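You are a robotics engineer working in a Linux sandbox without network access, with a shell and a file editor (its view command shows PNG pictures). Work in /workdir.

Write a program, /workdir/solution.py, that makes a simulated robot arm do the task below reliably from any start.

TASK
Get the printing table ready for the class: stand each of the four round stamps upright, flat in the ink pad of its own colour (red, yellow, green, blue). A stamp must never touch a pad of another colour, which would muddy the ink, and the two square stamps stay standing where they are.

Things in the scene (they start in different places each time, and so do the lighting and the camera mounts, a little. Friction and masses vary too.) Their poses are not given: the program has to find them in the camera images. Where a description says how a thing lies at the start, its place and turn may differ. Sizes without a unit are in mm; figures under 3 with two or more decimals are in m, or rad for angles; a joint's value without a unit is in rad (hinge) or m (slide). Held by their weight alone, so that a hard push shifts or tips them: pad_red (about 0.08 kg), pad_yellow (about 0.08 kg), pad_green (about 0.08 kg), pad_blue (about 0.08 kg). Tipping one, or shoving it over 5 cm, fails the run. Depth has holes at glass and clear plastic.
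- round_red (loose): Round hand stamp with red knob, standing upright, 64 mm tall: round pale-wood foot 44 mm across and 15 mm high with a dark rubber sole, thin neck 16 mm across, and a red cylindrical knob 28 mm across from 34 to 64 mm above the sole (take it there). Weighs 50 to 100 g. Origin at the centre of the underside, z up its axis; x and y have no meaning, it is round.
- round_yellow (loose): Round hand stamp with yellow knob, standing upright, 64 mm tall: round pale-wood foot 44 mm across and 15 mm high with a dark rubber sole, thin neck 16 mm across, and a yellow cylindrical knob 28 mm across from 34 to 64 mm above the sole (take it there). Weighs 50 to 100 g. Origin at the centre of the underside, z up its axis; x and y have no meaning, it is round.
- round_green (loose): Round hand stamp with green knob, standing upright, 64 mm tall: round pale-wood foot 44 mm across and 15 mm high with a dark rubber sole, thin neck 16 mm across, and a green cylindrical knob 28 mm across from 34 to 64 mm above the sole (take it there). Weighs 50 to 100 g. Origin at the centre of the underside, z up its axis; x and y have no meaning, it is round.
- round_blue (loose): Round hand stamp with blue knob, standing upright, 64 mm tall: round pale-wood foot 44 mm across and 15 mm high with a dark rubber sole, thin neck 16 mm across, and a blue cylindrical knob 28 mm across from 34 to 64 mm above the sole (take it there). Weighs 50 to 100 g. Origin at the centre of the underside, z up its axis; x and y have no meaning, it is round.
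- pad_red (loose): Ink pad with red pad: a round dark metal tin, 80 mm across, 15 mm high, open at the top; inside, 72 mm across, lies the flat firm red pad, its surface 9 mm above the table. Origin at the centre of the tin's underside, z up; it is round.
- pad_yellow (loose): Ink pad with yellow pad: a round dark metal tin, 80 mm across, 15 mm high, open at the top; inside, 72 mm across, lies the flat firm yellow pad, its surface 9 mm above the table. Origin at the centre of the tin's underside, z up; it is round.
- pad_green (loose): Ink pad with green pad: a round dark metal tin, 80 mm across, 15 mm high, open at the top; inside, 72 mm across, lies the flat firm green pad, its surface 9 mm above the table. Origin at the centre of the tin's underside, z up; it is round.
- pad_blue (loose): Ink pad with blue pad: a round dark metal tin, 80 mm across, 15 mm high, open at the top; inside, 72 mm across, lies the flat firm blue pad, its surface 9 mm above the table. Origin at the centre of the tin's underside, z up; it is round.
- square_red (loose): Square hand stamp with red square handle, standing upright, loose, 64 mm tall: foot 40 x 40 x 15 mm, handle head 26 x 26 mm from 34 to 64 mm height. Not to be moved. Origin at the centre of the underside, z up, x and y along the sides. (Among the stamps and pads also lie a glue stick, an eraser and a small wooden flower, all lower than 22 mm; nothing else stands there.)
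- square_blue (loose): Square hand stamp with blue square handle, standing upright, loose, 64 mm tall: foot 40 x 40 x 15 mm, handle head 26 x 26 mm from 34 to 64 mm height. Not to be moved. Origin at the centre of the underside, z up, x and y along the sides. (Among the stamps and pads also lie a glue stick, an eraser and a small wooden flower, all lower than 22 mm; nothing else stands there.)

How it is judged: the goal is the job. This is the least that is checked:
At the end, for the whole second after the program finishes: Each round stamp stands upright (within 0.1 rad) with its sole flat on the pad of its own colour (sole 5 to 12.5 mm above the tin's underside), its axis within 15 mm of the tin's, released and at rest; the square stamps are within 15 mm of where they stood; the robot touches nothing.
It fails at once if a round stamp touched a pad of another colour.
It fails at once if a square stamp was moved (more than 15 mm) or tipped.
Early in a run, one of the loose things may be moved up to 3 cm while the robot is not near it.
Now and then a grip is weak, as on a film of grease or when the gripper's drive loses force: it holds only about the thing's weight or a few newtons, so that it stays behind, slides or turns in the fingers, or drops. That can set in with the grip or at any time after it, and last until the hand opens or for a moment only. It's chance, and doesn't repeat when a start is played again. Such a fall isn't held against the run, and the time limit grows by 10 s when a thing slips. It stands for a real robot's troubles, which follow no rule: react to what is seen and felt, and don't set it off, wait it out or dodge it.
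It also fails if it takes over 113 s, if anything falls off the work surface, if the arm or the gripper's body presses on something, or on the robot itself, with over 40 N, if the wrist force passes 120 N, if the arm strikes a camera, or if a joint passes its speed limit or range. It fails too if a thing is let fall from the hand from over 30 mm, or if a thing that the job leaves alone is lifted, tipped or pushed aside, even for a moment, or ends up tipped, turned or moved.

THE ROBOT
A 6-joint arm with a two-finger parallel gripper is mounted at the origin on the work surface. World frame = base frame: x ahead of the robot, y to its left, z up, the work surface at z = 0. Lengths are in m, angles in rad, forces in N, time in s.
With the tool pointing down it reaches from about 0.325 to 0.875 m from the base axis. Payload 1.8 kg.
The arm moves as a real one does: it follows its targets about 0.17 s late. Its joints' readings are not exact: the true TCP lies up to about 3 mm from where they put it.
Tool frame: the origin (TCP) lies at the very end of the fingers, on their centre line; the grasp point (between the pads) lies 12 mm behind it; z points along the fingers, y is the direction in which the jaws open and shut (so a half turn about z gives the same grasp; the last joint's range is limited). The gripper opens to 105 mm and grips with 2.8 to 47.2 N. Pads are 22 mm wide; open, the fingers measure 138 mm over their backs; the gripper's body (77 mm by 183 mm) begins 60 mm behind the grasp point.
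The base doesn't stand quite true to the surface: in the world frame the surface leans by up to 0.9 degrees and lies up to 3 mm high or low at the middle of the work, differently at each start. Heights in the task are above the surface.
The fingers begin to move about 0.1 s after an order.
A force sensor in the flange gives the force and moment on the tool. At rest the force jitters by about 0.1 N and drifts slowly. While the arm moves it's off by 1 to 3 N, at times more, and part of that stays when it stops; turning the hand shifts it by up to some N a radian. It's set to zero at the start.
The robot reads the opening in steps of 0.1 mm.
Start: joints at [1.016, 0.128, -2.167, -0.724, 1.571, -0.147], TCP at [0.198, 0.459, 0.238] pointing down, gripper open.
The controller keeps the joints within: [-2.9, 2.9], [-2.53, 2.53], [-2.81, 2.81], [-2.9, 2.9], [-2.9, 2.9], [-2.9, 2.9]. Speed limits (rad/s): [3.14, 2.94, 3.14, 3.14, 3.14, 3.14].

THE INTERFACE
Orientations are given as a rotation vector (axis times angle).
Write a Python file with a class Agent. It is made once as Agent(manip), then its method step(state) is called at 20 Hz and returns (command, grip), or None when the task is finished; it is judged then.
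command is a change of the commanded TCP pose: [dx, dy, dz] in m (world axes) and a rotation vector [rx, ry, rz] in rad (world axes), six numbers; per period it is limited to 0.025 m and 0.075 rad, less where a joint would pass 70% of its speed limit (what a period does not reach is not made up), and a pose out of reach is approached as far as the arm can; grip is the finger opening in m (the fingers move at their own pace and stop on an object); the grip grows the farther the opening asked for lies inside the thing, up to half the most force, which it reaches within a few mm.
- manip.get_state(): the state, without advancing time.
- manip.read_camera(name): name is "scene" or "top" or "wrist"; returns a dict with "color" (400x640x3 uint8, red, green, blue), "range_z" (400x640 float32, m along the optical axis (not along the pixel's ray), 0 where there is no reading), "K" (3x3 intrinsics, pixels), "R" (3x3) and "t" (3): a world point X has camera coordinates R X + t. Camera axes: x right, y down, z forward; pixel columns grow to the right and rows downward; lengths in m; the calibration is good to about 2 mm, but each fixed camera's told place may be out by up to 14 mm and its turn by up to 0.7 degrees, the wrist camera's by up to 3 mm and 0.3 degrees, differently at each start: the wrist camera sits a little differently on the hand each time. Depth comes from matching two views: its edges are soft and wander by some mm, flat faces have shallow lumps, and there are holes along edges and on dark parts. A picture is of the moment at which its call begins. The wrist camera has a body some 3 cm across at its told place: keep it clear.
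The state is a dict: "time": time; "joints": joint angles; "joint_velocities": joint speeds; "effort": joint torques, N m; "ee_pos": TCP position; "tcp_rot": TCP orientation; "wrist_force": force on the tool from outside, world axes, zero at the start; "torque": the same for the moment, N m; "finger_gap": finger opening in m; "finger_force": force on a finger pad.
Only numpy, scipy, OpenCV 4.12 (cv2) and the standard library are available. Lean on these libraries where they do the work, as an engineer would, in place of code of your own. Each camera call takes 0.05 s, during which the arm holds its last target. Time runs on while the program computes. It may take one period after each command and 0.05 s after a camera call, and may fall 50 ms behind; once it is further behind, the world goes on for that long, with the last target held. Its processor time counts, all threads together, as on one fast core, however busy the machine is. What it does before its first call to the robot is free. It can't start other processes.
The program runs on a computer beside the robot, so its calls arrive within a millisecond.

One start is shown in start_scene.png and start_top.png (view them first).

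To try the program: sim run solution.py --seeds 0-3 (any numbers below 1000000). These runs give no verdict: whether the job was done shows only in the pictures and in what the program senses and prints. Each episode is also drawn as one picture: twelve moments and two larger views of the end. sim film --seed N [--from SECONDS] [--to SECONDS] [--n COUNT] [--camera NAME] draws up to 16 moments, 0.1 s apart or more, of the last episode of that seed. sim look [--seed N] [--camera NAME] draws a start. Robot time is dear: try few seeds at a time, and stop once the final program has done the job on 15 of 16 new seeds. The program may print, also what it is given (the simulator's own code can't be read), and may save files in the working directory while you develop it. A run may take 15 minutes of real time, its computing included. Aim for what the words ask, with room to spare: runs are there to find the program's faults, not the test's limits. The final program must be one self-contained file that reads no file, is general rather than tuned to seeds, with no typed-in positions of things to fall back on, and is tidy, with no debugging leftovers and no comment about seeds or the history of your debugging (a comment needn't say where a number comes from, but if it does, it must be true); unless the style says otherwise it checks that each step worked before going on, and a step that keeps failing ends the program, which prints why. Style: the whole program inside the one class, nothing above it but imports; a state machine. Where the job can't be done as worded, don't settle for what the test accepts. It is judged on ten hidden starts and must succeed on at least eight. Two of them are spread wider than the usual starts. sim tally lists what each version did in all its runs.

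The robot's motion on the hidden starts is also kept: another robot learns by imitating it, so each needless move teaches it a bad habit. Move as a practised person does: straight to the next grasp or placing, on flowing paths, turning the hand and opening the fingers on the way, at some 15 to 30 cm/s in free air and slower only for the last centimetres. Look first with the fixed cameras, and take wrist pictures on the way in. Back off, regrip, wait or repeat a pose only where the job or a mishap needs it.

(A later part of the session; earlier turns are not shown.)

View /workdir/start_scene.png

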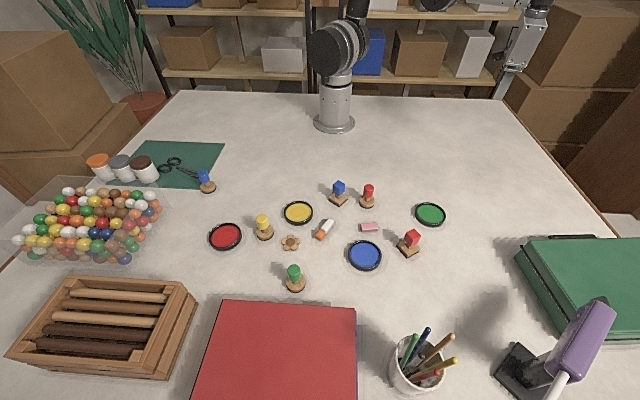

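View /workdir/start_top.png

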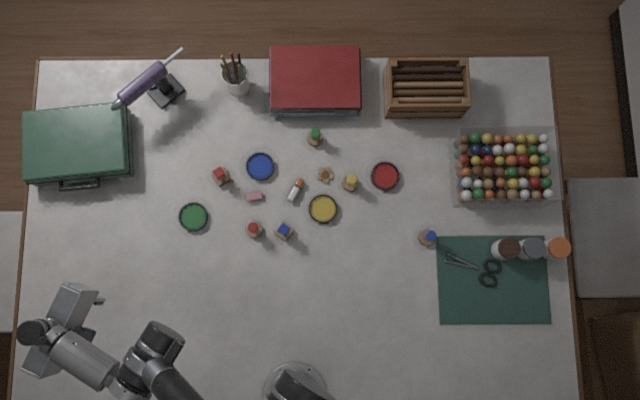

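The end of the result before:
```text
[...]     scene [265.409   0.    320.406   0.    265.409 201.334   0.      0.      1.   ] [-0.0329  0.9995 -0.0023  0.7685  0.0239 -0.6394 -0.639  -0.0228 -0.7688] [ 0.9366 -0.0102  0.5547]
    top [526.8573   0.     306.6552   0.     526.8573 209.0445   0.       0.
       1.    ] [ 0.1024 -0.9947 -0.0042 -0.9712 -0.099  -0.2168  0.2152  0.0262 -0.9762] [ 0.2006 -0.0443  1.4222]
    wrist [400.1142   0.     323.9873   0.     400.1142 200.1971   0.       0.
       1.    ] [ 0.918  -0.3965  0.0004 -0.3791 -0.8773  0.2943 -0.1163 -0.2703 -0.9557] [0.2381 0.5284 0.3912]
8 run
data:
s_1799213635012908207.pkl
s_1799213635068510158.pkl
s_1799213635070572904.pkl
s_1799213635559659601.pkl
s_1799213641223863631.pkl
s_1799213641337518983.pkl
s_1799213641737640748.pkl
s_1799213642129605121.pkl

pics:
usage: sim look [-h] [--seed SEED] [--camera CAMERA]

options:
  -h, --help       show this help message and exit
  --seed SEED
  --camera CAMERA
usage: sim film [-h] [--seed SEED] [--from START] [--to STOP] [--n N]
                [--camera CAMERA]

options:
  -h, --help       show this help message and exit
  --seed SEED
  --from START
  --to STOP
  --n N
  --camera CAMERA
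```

```bash
cd /workdir; cat > v.py <<'E'
import pickle,glob,numpy as np,cv2
D=[pickle.load(open(f,'rb')) for f in sorted(glob.glob('data/s_*'))]
def grid(ims,n): return np.vstack([np.hstack(ims[i:i+n]) for i in range(0,len(ims),n)])
cv2.imwrite('a.png',grid([d['top']['color'] for d in D]+[D[0]['wrist']['color']],3)[...,::-1])
cv2.imwrite('b.png',grid([d['scene']['color'] for d in D]+[D[1]['wrist']['color']],3)[...,::-1])
def cloud(c):
    v,u=np.mgrid[:400,:640];K=c['K'];z=c['range_z']
    return (np.stack([(u-K[0,2])/K[0,0]*z,(v-K[1,2])/K[1,1]*z,z],-1)-c['t'])@c['R']
o=[]
for n,sl in (('top',np.s_[110:270,160:460]),('scene',np.s_[150:310,170:470])):
    c=D[0][n];P=cloud(c)
    h=cv2.applyColorMap(np.clip((P[...,2]+.02)/.1*255,0,255).astype('u1'),cv2.COLORMAP_TURBO);h[c['range_z']==0]=0
    o+=[cv2.resize(x[sl],None,fx=3,fy=3,interpolation=0) for x in (c['color'][...,::-1],h)]
cv2.imwrite('c.png',grid(o,2))
E
python3 v.py
```

View /workdir/a.png

View /workdir/b.png

View /workdir/c.png

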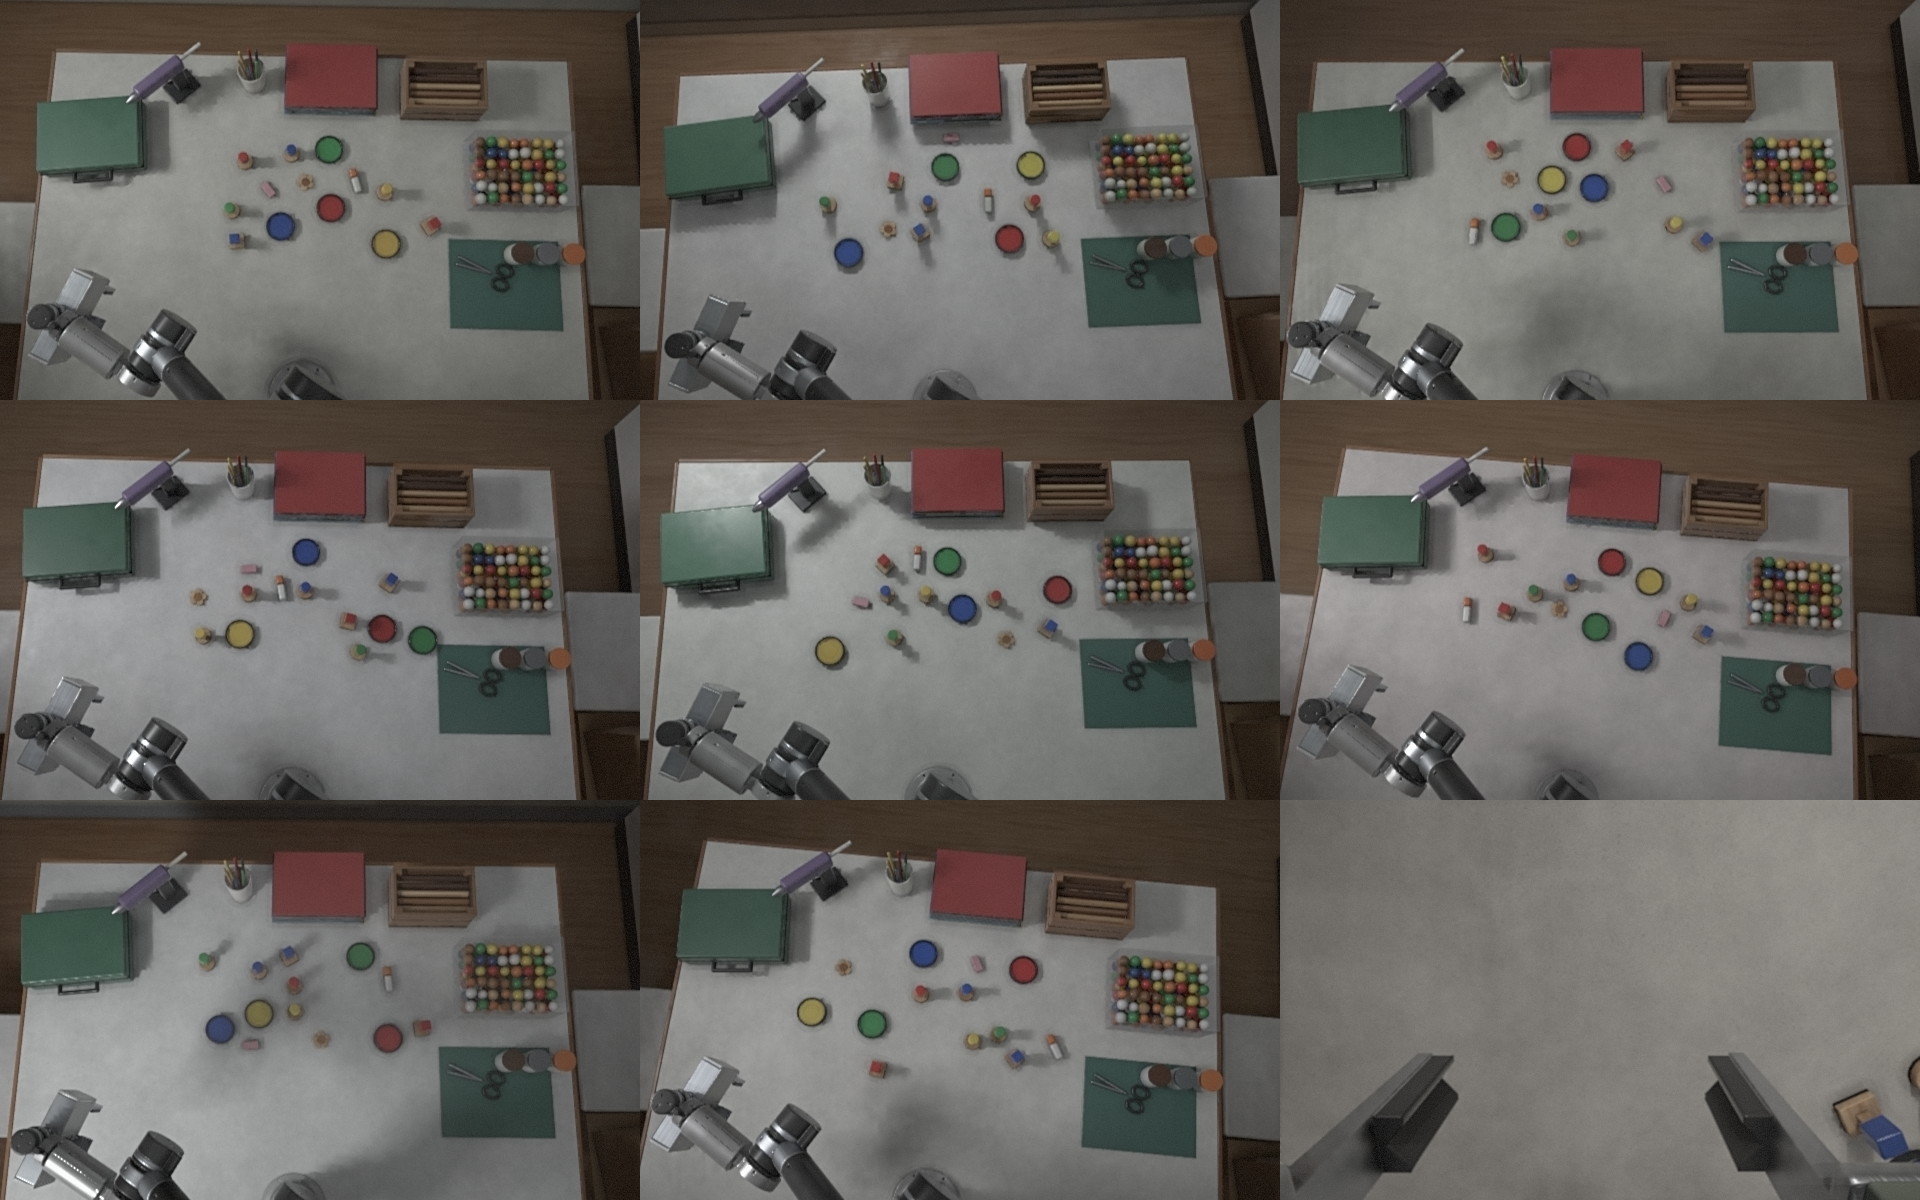

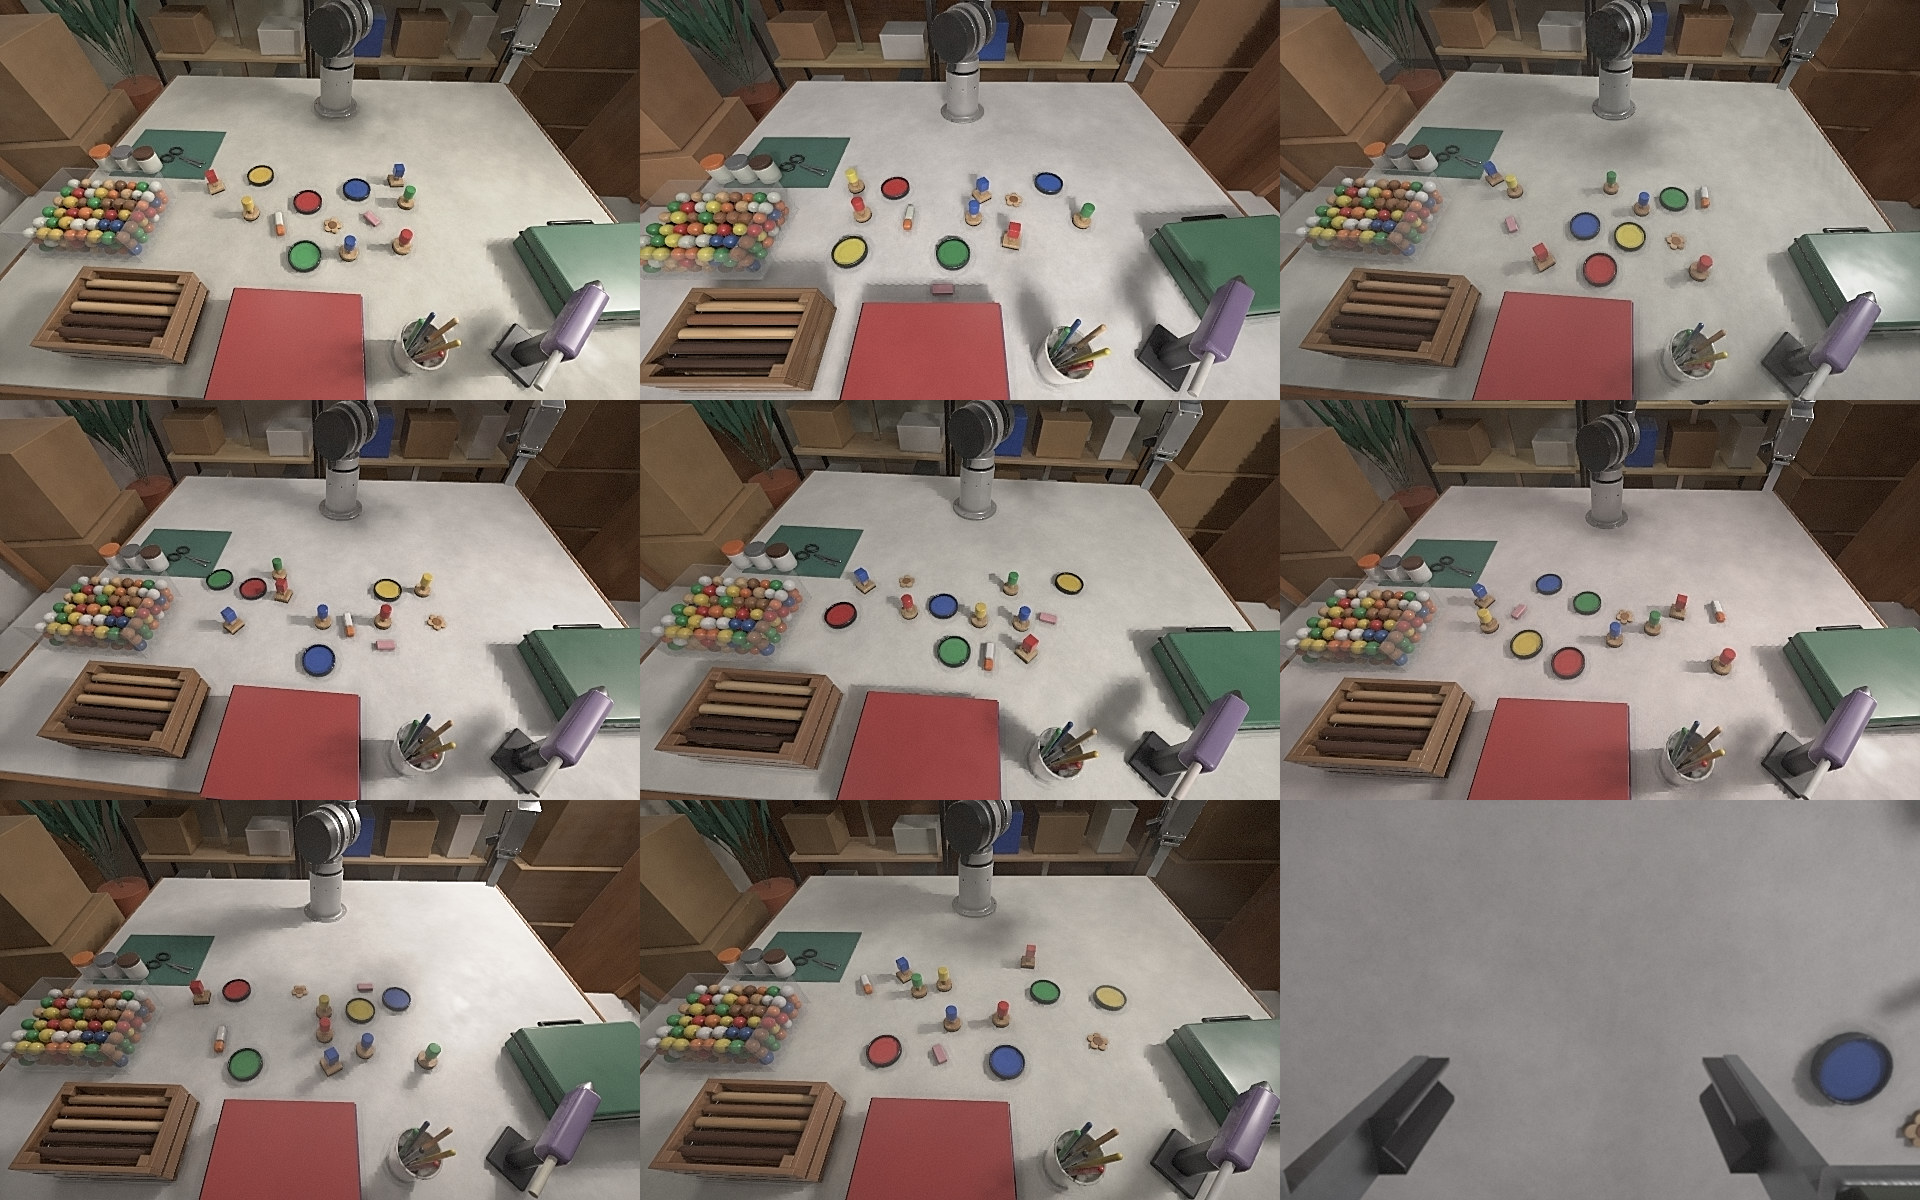

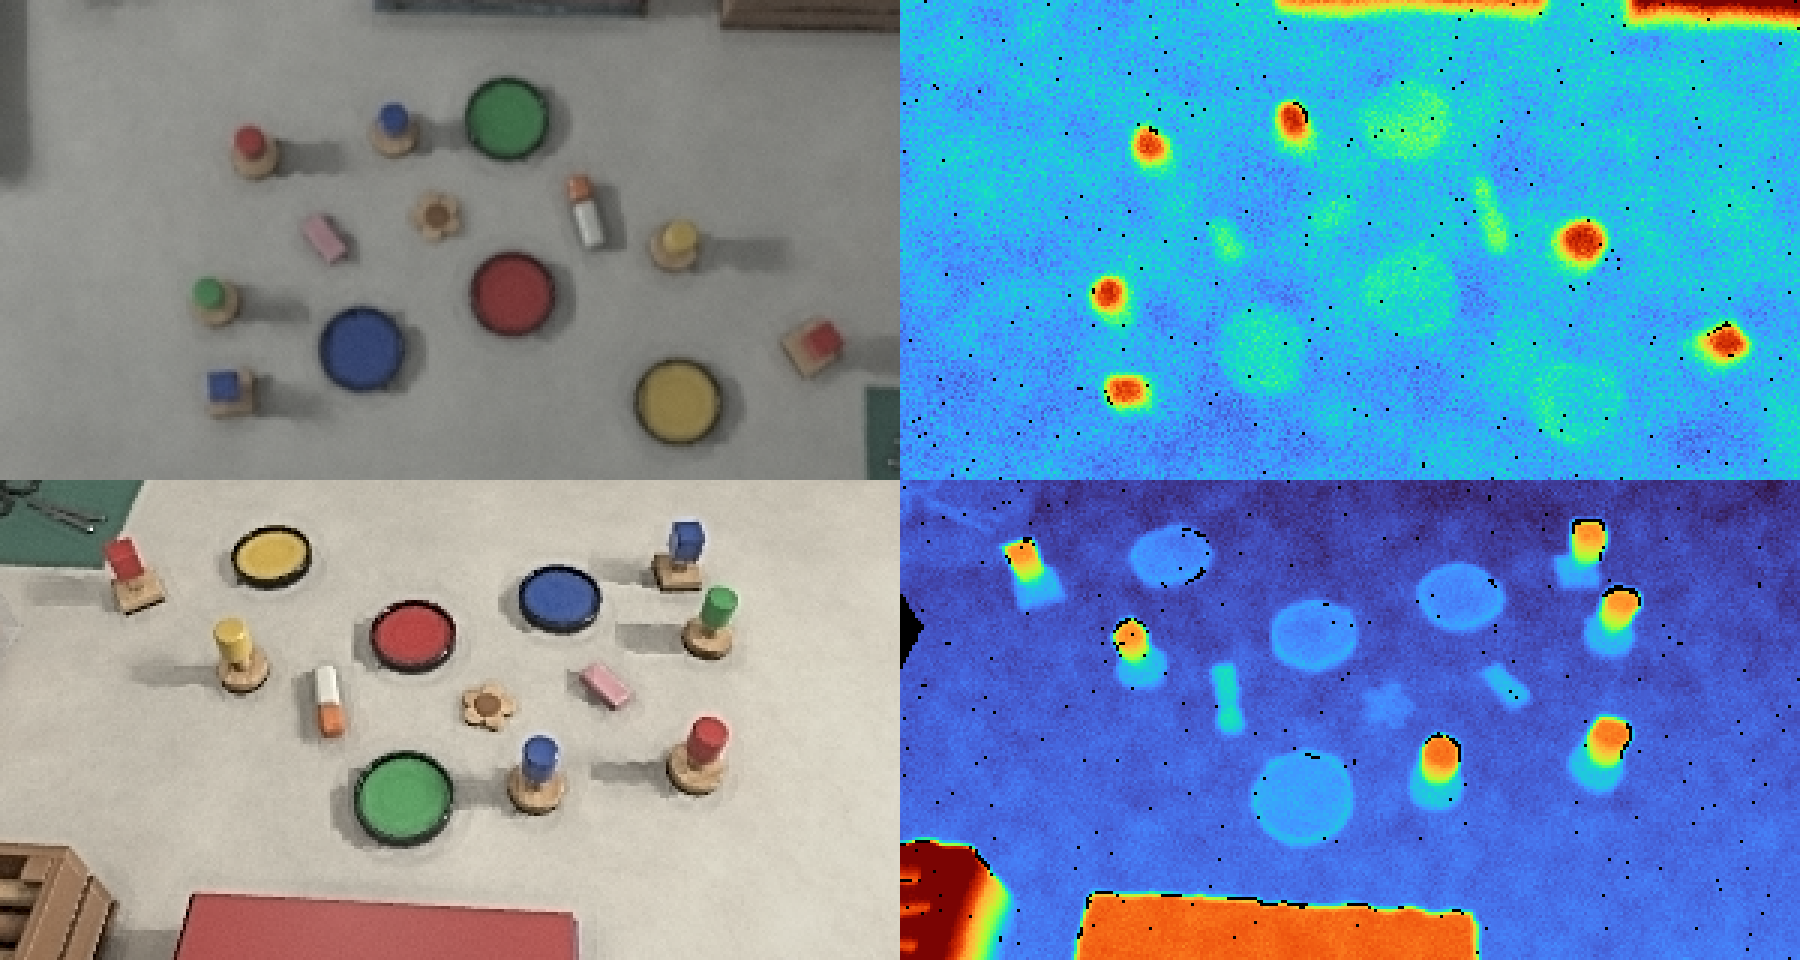

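```bash
cd /workdir; cat > probe.py <<'E'
import numpy as np, pickle, time
from scipy.spatial.transform import Rotation as Ro
class Agent:
    def __init__(s, m): s.m=m; s.g=None; s.log=[]; s.pics=[]
    def go(s,p,R,T,grip,pic=0):
        p0,R0=s.p.copy(),s.R; w=(R*R0.inv()).as_rotvec(); t0=s.st['time'];i=0
        while True:
            i+=1
            if pic and i%pic==0:
                st=s.m.get_state(); s.pics.append((st,s.m.read_camera('wrist')))
            x=(s.m.get_state()['time']-t0+.05)/T; u=min(x,1); u=u*u*(3-2*u)
            q=p0+(np.array(p)-p0)*u; Q=Ro.from_rotvec(w*u)*R0
            d=q-s.p; r=(Q*s.R.inv()).as_rotvec()
            d*=min(1,.0249/(np.linalg.norm(d)+1e-9)); r*=min(1,.074/(np.linalg.norm(r)+1e-9))
            s.p=s.p+d; s.R=Ro.from_rotvec(r)*s.R
            yield np.r_[d,r],grip
            if (x-1)*T>.6: break
    def run(s):
        s.p=s.st['ee_pos'].copy(); s.R=Ro.from_rotvec(s.st['tcp_rot'])
        D=lambda y:Ro.from_euler('xz',[np.pi,y])
        fx={n:s.m.read_camera(n) for n in('top','scene')}
        yield from s.go([.5,.15,.14],D(1.16),2.4,.056,10)
        yield from s.go([.5,-.25,.125],D(0),2.4,.056,6)
        yield from s.go([.68,0,.12],D(0),2,.03)
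        fx['a']=s.m.read_camera('scene')
        yield from s.go([.68,0,.12],D(1.57),2,.056)
        fx['b']=s.m.read_camera('scene')
        yield from s.go([.55,0,.2],Ro.from_rotvec([.8,0,0])*D(1.57),2,.056)
        yield from s.go([.45,.1,.2],Ro.from_rotvec([0,.7,0])*D(.5),2.5,.056)
        yield from s.go([.65,-.1,.2],Ro.from_rotvec([-.6,-.5,0])*D(0),3,.056)
        pickle.dump((s.log,s.pics,fx),open('/workdir/data/probe.pkl','wb'))
    def step(s, st):
        s.st=st
        if s.g is None: s.g=s.run()
        r=next(s.g,None); s.log.append((st,s.p.copy(),s.R.as_rotvec())); return r
E
sim run probe.py --seeds 1; cat > v2.py <<'E'
from v import *
np.set_printoptions(precision=4,suppress=True,linewidth=170)
log,pics,fx=pickle.load(open('data/probe.pkl','rb'))
for st,p,r in log[:62]: print(round(st['time'],3),p,st['ee_pos'],st['wrist_force'],st['finger_gap'])
print(len(pics))
def hm(c):
    h=cv2.applyColorMap(np.clip((cloud(c)[...,2]+.02)/.1*255,0,255).astype('u1'),cv2.COLORMAP_TURBO);h[c['range_z']==0]=0;return h
o=[c['color'][...,::-1] for s,c in pics[3:9]]+[hm(c) for s,c in pics[6:9]]+[cv2.resize(fx[k]['color'][50:250,160:480,::-1],None,fx=2,fy=2) for k in 'ab']+[hm(fx['top'])]
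cv2.imwrite('a.png',grid(o,3))
E
python3 v2.py; ls pics
```

View /workdir/a.png

```text
seed 1: ran (21.95 s)
  peaks (forces smoothed over 0.04 s; joint_speed as a share of its limit): {'wrist_N': 0.86, 'joint_speed': 0.37}
seed 1 drawn, picture: /workdir/pics/film_9_1.png
1 run
0.0 [0.2014 0.4551 0.2365] [0.198  0.4585 0.2376] [0. 0. 0.] 0.105343
0.15 [0.2039 0.4524 0.2357] [0.198  0.4585 0.2376] [ 0.0812 -0.0083  0.01  ] 0.105343
0.2 [0.2071 0.4492 0.2346] [0.198  0.4585 0.2376] [-0.0848 -0.0617 -0.1666] 0.105343
0.25 [0.2109 0.4453 0.2334] [0.1984 0.4583 0.2376] [-0.5963  0.5931 -0.446 ] 0.101202
0.3 [0.2154 0.4407 0.232 ] [0.2    0.4569 0.2371] [-0.3207  1.4024  0.1524] 0.093526
0.35 [0.2203 0.4357 0.2304] [0.2025 0.4544 0.2363] [-0.0608  1.1322  0.363 ] 0.084638
0.4 [0.2258 0.43   0.2286] [0.2058 0.451  0.2353] [-0.111   0.8272  0.9441] 0.075346
0.45 [0.2318 0.4239 0.2266] [0.2098 0.447  0.2342] [-0.5061  1.0426  0.607 ] 0.06585200000000001
0.5 [0.2383 0.4173 0.2246] [0.2144 0.4424 0.2329] [-0.4886  1.4161  0.7729] 0.059489
0.55 [0.2524 0.4029 0.22  ] [0.2196 0.4372 0.2315] [0.0916 1.5429 0.6381] 0.057166
0.65 [0.2601 0.3951 0.2175] [0.2306 0.4261 0.2281] [ 0.3279  0.9031 -0.8141] 0.056156000000000005
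0.7 [0.268 0.387 0.215] [0.2359 0.421  0.2266] [-0.7893  0.8249 -1.0625] 0.056055
0.75 [0.2763 0.3785 0.2123] [0.2427 0.4143 0.2245] [-0.198   1.7603 -1.6506] 0.056055
0.8 [0.2848 0.3698 0.2095] [0.2504 0.4064 0.222 ] [-0.5028  0.035   0.0448] 0.056055
0.85 [0.2935 0.3609 0.2067] [0.2584 0.3982 0.2194] [-0.6565  0.0537 -0.1997] 0.055954000000000004
0.9 [0.3025 0.3518 0.2038] [0.2666 0.3899 0.2172] [-0.0589  1.2271  0.2183] 0.055954000000000004
0.95 [0.3116 0.3425 0.2009] [0.275  0.3815 0.2153] [-0.1128  1.0727 -0.0933] 0.055954000000000004
1.0 [0.3208 0.333  0.1979] [0.2836 0.373  0.2138] [-0.3905  0.05    1.0772] 0.055954000000000004
1.05 [0.3302 0.3235 0.1949] [0.2925 0.3643 0.2124] [-0.9807  0.1228  0.9153] 0.055954000000000004
1.1 [0.3471 0.3061 0.1894] [0.3015 0.3555 0.2104] [-1.0067  0.5274 -0.1742] 0.055954000000000004
1.2 [0.3584 0.2946 0.1857] [0.3189 0.3377 0.205 ] [ 0.3587  0.1332 -0.3093] 0.055954000000000004
1.25 [0.3678 0.285  0.1827] [0.3263 0.3299 0.2024] [-0.6439  1.0552  0.4248] 0.055954000000000004
1.3 [0.3772 0.2755 0.1797] [0.3355 0.3209 0.1998] [-1.094   1.1784  2.0279] 0.055954000000000004
1.35 [0.3864 0.2661 0.1767] [0.3458 0.3108 0.1968] [-0.3796  0.5871  0.5189] 0.055954000000000004
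1.4 [0.3955 0.2568 0.1738] [0.3561 0.3002 0.1933] [ 0.8354  0.483  -0.3963] 0.055954000000000004
1.45 [0.4044 0.2476 0.1709] [0.366  0.2899 0.1899] [ 1.3401  1.3781 -0.5739] 0.055954000000000004
1.5 [0.4132 0.2387 0.1681] [0.3755 0.2799 0.1865] [ 0.0983  0.5194 -0.2288] 0.055954000000000004
1.55 [0.4217 0.23   0.1653] [0.3843 0.2698 0.1828] [0.1301 1.4092 0.2971] 0.055954000000000004
1.6 [0.4299 0.2216 0.1626] [0.3923 0.2599 0.1788] [-0.4294  1.8295 -0.8453] 0.055954000000000004
1.65 [0.4455 0.2056 0.1576] [0.3995 0.2499 0.1745] [-0.695   1.6535 -0.343 ] 0.055954000000000004
1.75 [0.4528 0.1982 0.1552] [0.4145 0.2323 0.1677] [-0.0797  0.1845 -0.7503] 0.055954000000000004
1.8 [0.4597 0.1912 0.153 ] [0.4214 0.2252 0.1654] [-1.5508  1.8814  0.6001] 0.055954000000000004
1.85 [0.4661 0.1846 0.1509] [0.4296 0.2173 0.1634] [0.3862 1.3416 2.0115] 0.055954000000000004
1.9 [0.4721 0.1785 0.149 ] [0.4381 0.209  0.1612] [0.8858 0.5389 0.9847] 0.055954000000000004
1.95 [0.4776 0.1729 0.1472] [0.446  0.2008 0.1585] [ 1.1991  1.1243 -0.4498] 0.055954000000000004
2.0 [0.4826 0.1678 0.1456] [0.4532 0.1932 0.1558] [ 0.2967  0.5824 -0.1085] 0.055954000000000004
2.05 [0.487  0.1633 0.1442] [0.4598 0.1862 0.1534] [ 0.239   0.4639 -0.0773] 0.055954000000000004
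2.1 [0.4909 0.1593 0.143 ] [0.4659 0.1799 0.1513] [ 0.0393  0.6606 -0.284 ] 0.055954000000000004
2.15 [0.4941 0.1561 0.1419] [0.472  0.1741 0.1496] [ 0.0167  1.658  -0.6076] 0.055954000000000004
2.2 [0.4985 0.1516 0.1405] [0.4779 0.1691 0.1482] [ 1.0266  0.7139 -0.922 ] 0.055954000000000004
2.3 [0.4996 0.1504 0.1401] [0.4875 0.1609 0.1451] [0.8335 0.7796 0.1062] 0.055954000000000004
2.35 [0.5  0.15 0.14] [0.4906 0.1582 0.1436] [ 0.4403  1.1006 -0.1482] 0.055954000000000004
2.4 [0.5  0.15 0.14] [0.4936 0.1557 0.1427] [0.3969 0.4632 0.4922] 0.055954000000000004
2.45 [0.5  0.15 0.14] [0.4961 0.1535 0.1419] [ 0.2192  0.248  -0.0115] 0.055954000000000004
2.5 [0.5  0.15 0.14] [0.4978 0.152  0.1414] [-0.0351  0.7246 -0.2751] 0.055954000000000004
2.55 [0.5  0.15 0.14] [0.4988 0.1511 0.141 ] [-0.1426  0.6743 -0.2765] 0.055954000000000004
2.6 [0.5  0.15 0.14] [0.4993 0.1507 0.1409] [-0.1934  0.8246 -0.4645] 0.055954000000000004
2.65 [0.5  0.15 0.14] [0.4997 0.1507 0.141 ] [-0.1829  1.0455  0.1035] 0.055954000000000004
2.7 [0.5  0.15 0.14] [0.4999 0.1507 0.1411] [-0.3391  0.7661 -0.011 ] 0.055954000000000004
2.75 [0.5  0.15 0.14] [0.5    0.1507 0.1413] [-0.1386  0.7282 -0.3253] 0.055954000000000004
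2.85 [0.5  0.15 0.14] [0.5002 0.1507 0.1414] [-0.2032  0.9351 -0.2306] 0.055954000000000004
2.9 [0.5  0.15 0.14] [0.5003 0.1507 0.1414] [-0.5365  0.9243 -0.5205] 0.055954000000000004
2.95 [0.5  0.15 0.14] [0.5003 0.1507 0.1414] [-0.5762  0.899  -0.4588] 0.055954000000000004
3.0 [0.5  0.15 0.14] [0.5003 0.1507 0.1415] [-0.8742  0.8524 -0.202 ] 0.055954000000000004
3.05 [0.5    0.1495 0.14  ] [0.5004 0.1506 0.1414] [-0.418   0.7532 -0.1339] 0.055954000000000004
3.1 [0.5    0.148  0.1399] [0.5003 0.1506 0.1411] [-0.8581  0.9461 -0.0836] 0.055954000000000004
3.15 [0.5    0.1455 0.1398] [0.5003 0.1505 0.1409] [-0.1799  1.1649 -0.0991] 0.055954000000000004
3.2 [0.5    0.1421 0.1397] [0.5003 0.1502 0.1407] [ 0.0117  1.0906 -0.2157] 0.055954000000000004
3.25 [0.5    0.1379 0.1395] [0.5005 0.1495 0.1407] [ 0.4489  1.3239 -0.742 ] 0.055954000000000004
3.3 [0.5    0.127  0.1391] [0.5013 0.1482 0.1411] [-0.5708  0.7143  0.0132] 0.055954000000000004
3.4 [0.5    0.1204 0.1389] [0.5034 0.1434 0.1417] [-0.0966  0.1448  0.4905] 0.055954000000000004
3.45 [0.5    0.1131 0.1386] [0.504  0.1403 0.1416] [0.2394 1.7363 1.0642] 0.055954000000000004
13
film_9_1.png
```

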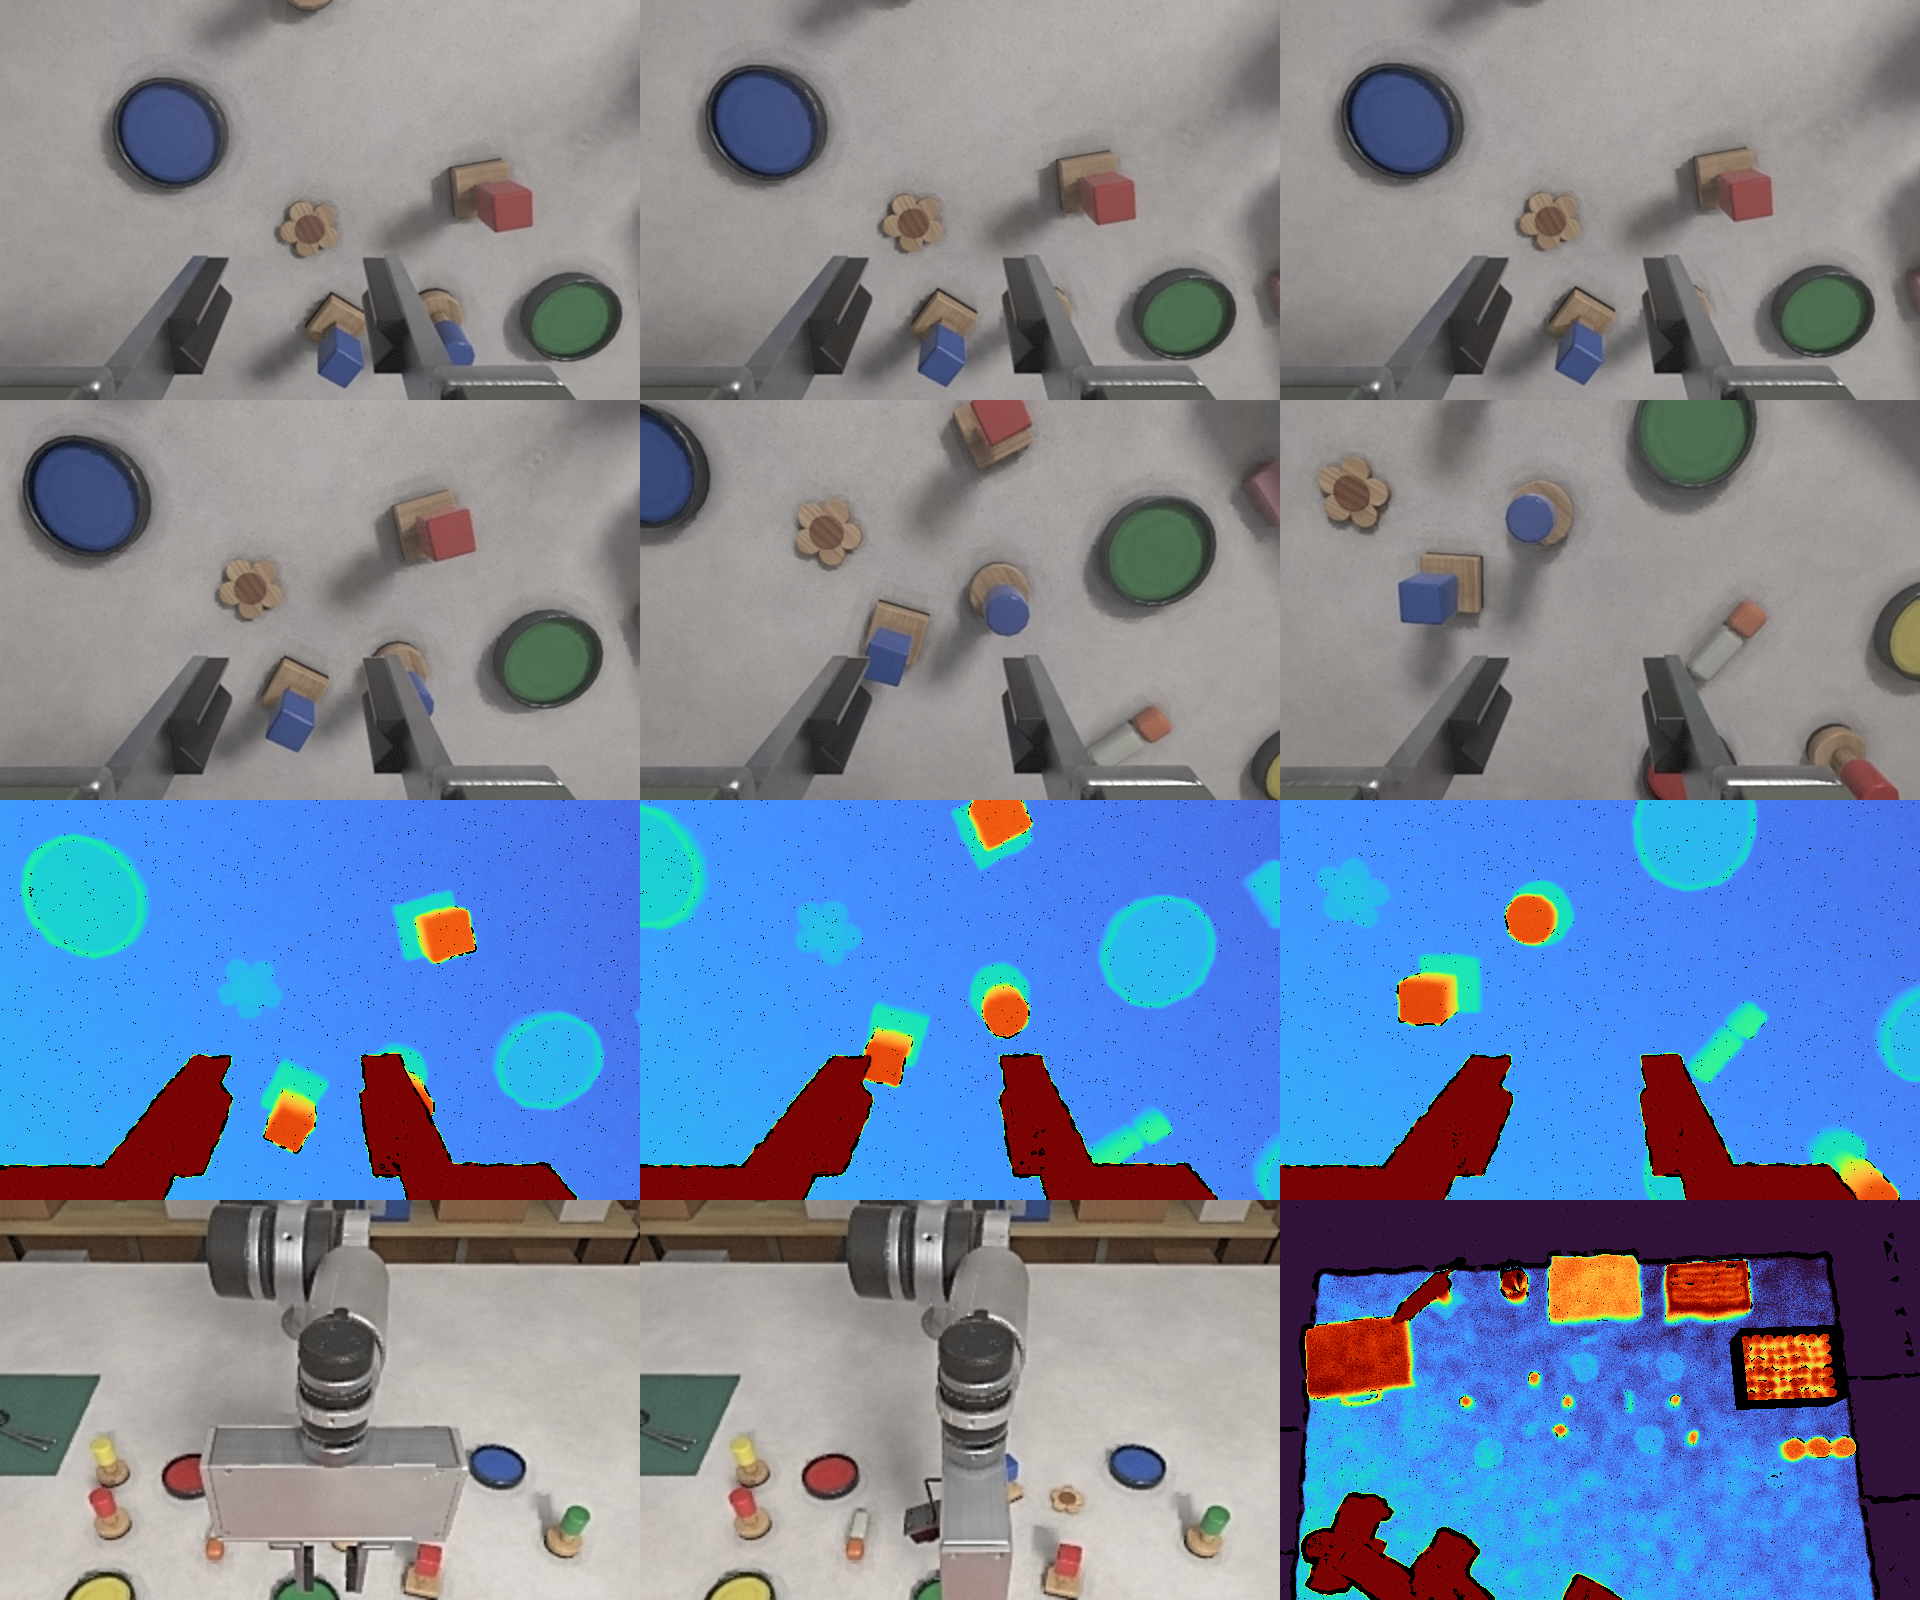

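```bash
cd /workdir; cat > v.py <<'E'
import pickle,glob,numpy as np,cv2
np.set_printoptions(precision=4,suppress=True,linewidth=170)
def grid(ims,n):
    ims=list(ims)+[np.zeros_like(ims[0])]*(-len(ims)%n)
    return np.vstack([np.hstack(ims[i:i+n]) for i in range(0,len(ims),n)])
def cloud(c):
    v,u=np.mgrid[:400,:640];K=c['K'];z=c['range_z']
    return (np.stack([(u-K[0,2])/K[0,0]*z,(v-K[1,2])/K[1,1]*z,z],-1)-c['t'])@c['R']
E
cat > k.py <<'E'
from v import *
from scipy.spatial.transform import Rotation as Ro
from scipy.optimize import least_squares
import itertools
log,pics,fx=pickle.load(open('data/probe.pkl','rb'))
Q=np.array([s['joints'] for s,_,_ in log]);P=np.array([s['ee_pos'] for s,_,_ in log]);R=Ro.from_rotvec([s['tcp_rot'] for s,_,_ in log])
print(Q.min(0),Q.max(0))
E=lambda a,q:Ro.from_rotvec(np.outer(q,np.eye(3)['xyz'.index(a)]))
res=[]
for sg in itertools.product([1,-1],repeat=5):
  for a5 in 'xz':
    for a6 in 'xyz':
      if a5==a6: continue
      F=[E('z',Q[:,0])]
      for a,s,q in zip('yyy'+a5+a6,sg,Q.T[1:]): F.append(F[-1]*E(a,s*q))
      T=F[-1].inv()*R; res.append(((T*T.mean().inv()).magnitude().max(),sg,a5,a6,T.mean().as_matrix(),F))
res.sort(key=lambda r:r[0])
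for r in res[:4]:
    print(r[:5])
    F=[f.as_matrix() for f in r[5]]
    A=np.concatenate([F[0],F[1][:,:,[0,2]],F[2][:,:,[0,2]],F[3][:,:,[0,2]],R.as_matrix()],2).reshape(-1,12)
    x=np.linalg.lstsq(A,P.ravel(),rcond=None)[0];print(x,abs(A@x-P.ravel()).max())
C=np.array([p for _,p,_ in log])
for i in range(12,len(log)-1):
    if np.allclose(C[i],C[i-9]) and not np.allclose(C[i],C[i+1]): print('settle',P[i]-C[i],(R[i]*Ro.from_rotvec(log[i][2]).inv()).as_rotvec())
for s,c in pics:
    r=Ro.from_rotvec(s['tcp_rot']);print(r.inv().apply(-c['R'].T@c['t']-s['ee_pos']))
s,c=pics[5];X=Ro.from_rotvec(s['tcp_rot']).inv().apply(cloud(c)[c['range_z']>0]-s['ee_pos'])
for z in np.arange(-.08,.01,.005):
    m=(abs(X[:,2]-z)<.0025)
    if m.sum()>10: print(round(z,3),np.percentile(X[m,0],[2,98]),[np.percentile(X[m&(X[:,1]*k>0),1],[2,98]) for k in(1,-1) if (m&(X[:,1]*k>0)).any()])
D=[pickle.load(open(f,'rb')) for f in sorted(glob.glob('data/s_*'))]
ims=[]
for n in('top','scene','wrist'):
    H=np.zeros((256,180))
    for c in ([d[n] for d in D] if n!='wrist' else [c for s,c in pics]):
        X=cloud(c);m=(X[...,0]>.3)&(X[...,0]<.71)&(abs(X[...,1])<.36)
        h=cv2.cvtColor(c['color'],cv2.COLOR_RGB2HSV)[m].astype(int);np.add.at(H,(h[:,1],(h[:,0]+30)%180),1)
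    ims.append(cv2.resize(cv2.applyColorMap(np.clip(np.log1p(H)*50,0,255).astype('u1'),cv2.COLORMAP_TURBO),None,fx=3,fy=3,interpolation=0))
cv2.imwrite('a.png',grid(ims,3))
E
python3 k.py
```

View /workdir/a.png

```text
[-0.594   0.1115 -2.3468 -1.8978  1.056  -2.1195] [ 1.0163  0.8258 -1.6445  0.2336  2.2936 -0.1069]
(np.float64(1.4010381148703524e-15), (1, -1, 1, 1, -1), 'z', 'y', array([[-0., -1., -0.],
       [ 0.,  0., -1.],
       [ 1., -0.,  0.]]))
[ 0.      0.0731  0.277   0.      0.3937  0.      0.3212  0.      0.2037  0.     -0.      0.2162] 8.881784197001252e-16
(np.float64(0.8569649589306466), (-1, 1, 1, -1, -1), 'x', 'y', array([[-0.993 , -0.0308,  0.114 ],
       [-0.1108, -0.0902, -0.9897],
       [ 0.0408, -0.9954,  0.0862]]))
[ 0.8475  0.0793  0.408  -0.2854 -0.2467  0.3724 -0.1145 -0.0771  0.0523  0.0004  0.01    0.1998] 0.027854163560275064
(np.float64(0.9164527702354819), (1, 1, 1, -1, -1), 'z', 'y', array([[-0.0746,  0.9014, -0.4265],
       [-0.4374, -0.4139, -0.7983],
       [-0.8961,  0.127 ,  0.4252]]))
[ 0.2295  0.0737  0.1962  0.4968  0.2461  0.13    0.323  -0.053  -0.1005  0.0009  0.0011  0.2071] 0.02418367775494701
(np.float64(0.9572888774550662), (1, 1, 1, 1, 1), 'x', 'y', array([[-0.8464,  0.1693, -0.505 ],
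       [-0.505 , -0.5564,  0.6598],
       [-0.1693,  0.8135,  0.5564]]))
[ 0.2295  0.0737  0.1962  0.4968  0.2461  0.13    0.323  -0.053  -0.1005  0.0009  0.0011  0.2071] 0.02418367775494701
settle [0.0003 0.0007 0.0015] [ 0.0021 -0.0021  0.0003]
settle [0.0005 0.0007 0.0013] [-0.0001 -0.0032  0.0003]
settle [0.0003 0.0006 0.0004] [ 0.0018  0.0002 -0.    ]
settle [0.0004 0.0006 0.0009] [ 0.0022 -0.0002 -0.0001]
settle [0.0002 0.0004 0.001 ] [ 0.0008 -0.0024 -0.0007]
[ 0.0797  0.0091 -0.1537]
[ 0.0797  0.0091 -0.1538]
[ 0.0797  0.0091 -0.1538]
[ 0.0798  0.009  -0.1538]
[ 0.0797  0.0091 -0.1538]
[ 0.0797  0.0091 -0.1538]
[ 0.0797  0.0091 -0.1538]
[ 0.0797  0.0091 -0.1538]
[ 0.0797  0.0091 -0.1538]
[ 0.0797  0.0091 -0.1538]
[ 0.0797  0.0091 -0.1538]
[ 0.0797  0.009  -0.1538]
[ 0.0797  0.0091 -0.1538]
-0.08 [0.0103 0.018 ] [array([0.034 , 0.0593]), array([-0.062 , -0.0392])]
-0.075 [0.0043 0.0161] [array([0.0338, 0.0665]), array([-0.0661, -0.0392])]
-0.07 [-0.0001  0.0119] [array([0.0336, 0.0658]), array([-0.063 , -0.0393])]
-0.065 [-0.0042  0.0099] [array([0.0335, 0.0603]), array([-0.0485, -0.0391])]
-0.06 [-0.0082  0.01  ] [array([0.0336, 0.0678]), array([-0.049, -0.039])]
-0.055 [-0.0105  0.01  ] [array([0.0337, 0.0752]), array([-0.0616, -0.0391])]
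-0.05 [-0.0122  0.0101] [array([0.0336, 0.0482]), array([-0.0518, -0.0388])]
-0.045 [-0.0119  0.0097] [array([0.0256, 0.0413]), array([-0.0454, -0.0309])]
-0.04 [-0.0162  0.0095] [array([0.0251, 0.0471]), array([-0.0507, -0.0307])]
-0.035 [-0.0195  0.0095] [array([0.0252, 0.0478]), array([-0.0486, -0.0304])]
-0.03 [-0.0193  0.0097] [array([0.0252, 0.0408]), array([-0.0481, -0.0305])]
-0.025 [-0.0232  0.0097] [array([0.0254, 0.0493]), array([-0.0489, -0.0305])]
-0.02 [-0.0129  0.0095] [array([0.0255, 0.0444]), array([-0.0514, -0.0308])]
-0.015 [-0.0209  0.0095] [array([0.0255, 0.0469]), array([-0.051 , -0.0309])]
-0.01 [-0.0235  0.0094] [array([0.0255, 0.0495]), array([-0.0545, -0.0309])]
-0.005 [-0.0219  0.0092] [array([0.0256, 0.0436]), array([-0.0496, -0.0311])]
0.0 [-0.0513  0.0081] [array([0.0259, 0.1028]), array([-0.0538, -0.0317])]
0.005 [-0.0506  0.0061] [array([0.0262, 0.0773]), array([-0.1431, -0.0333])]
```

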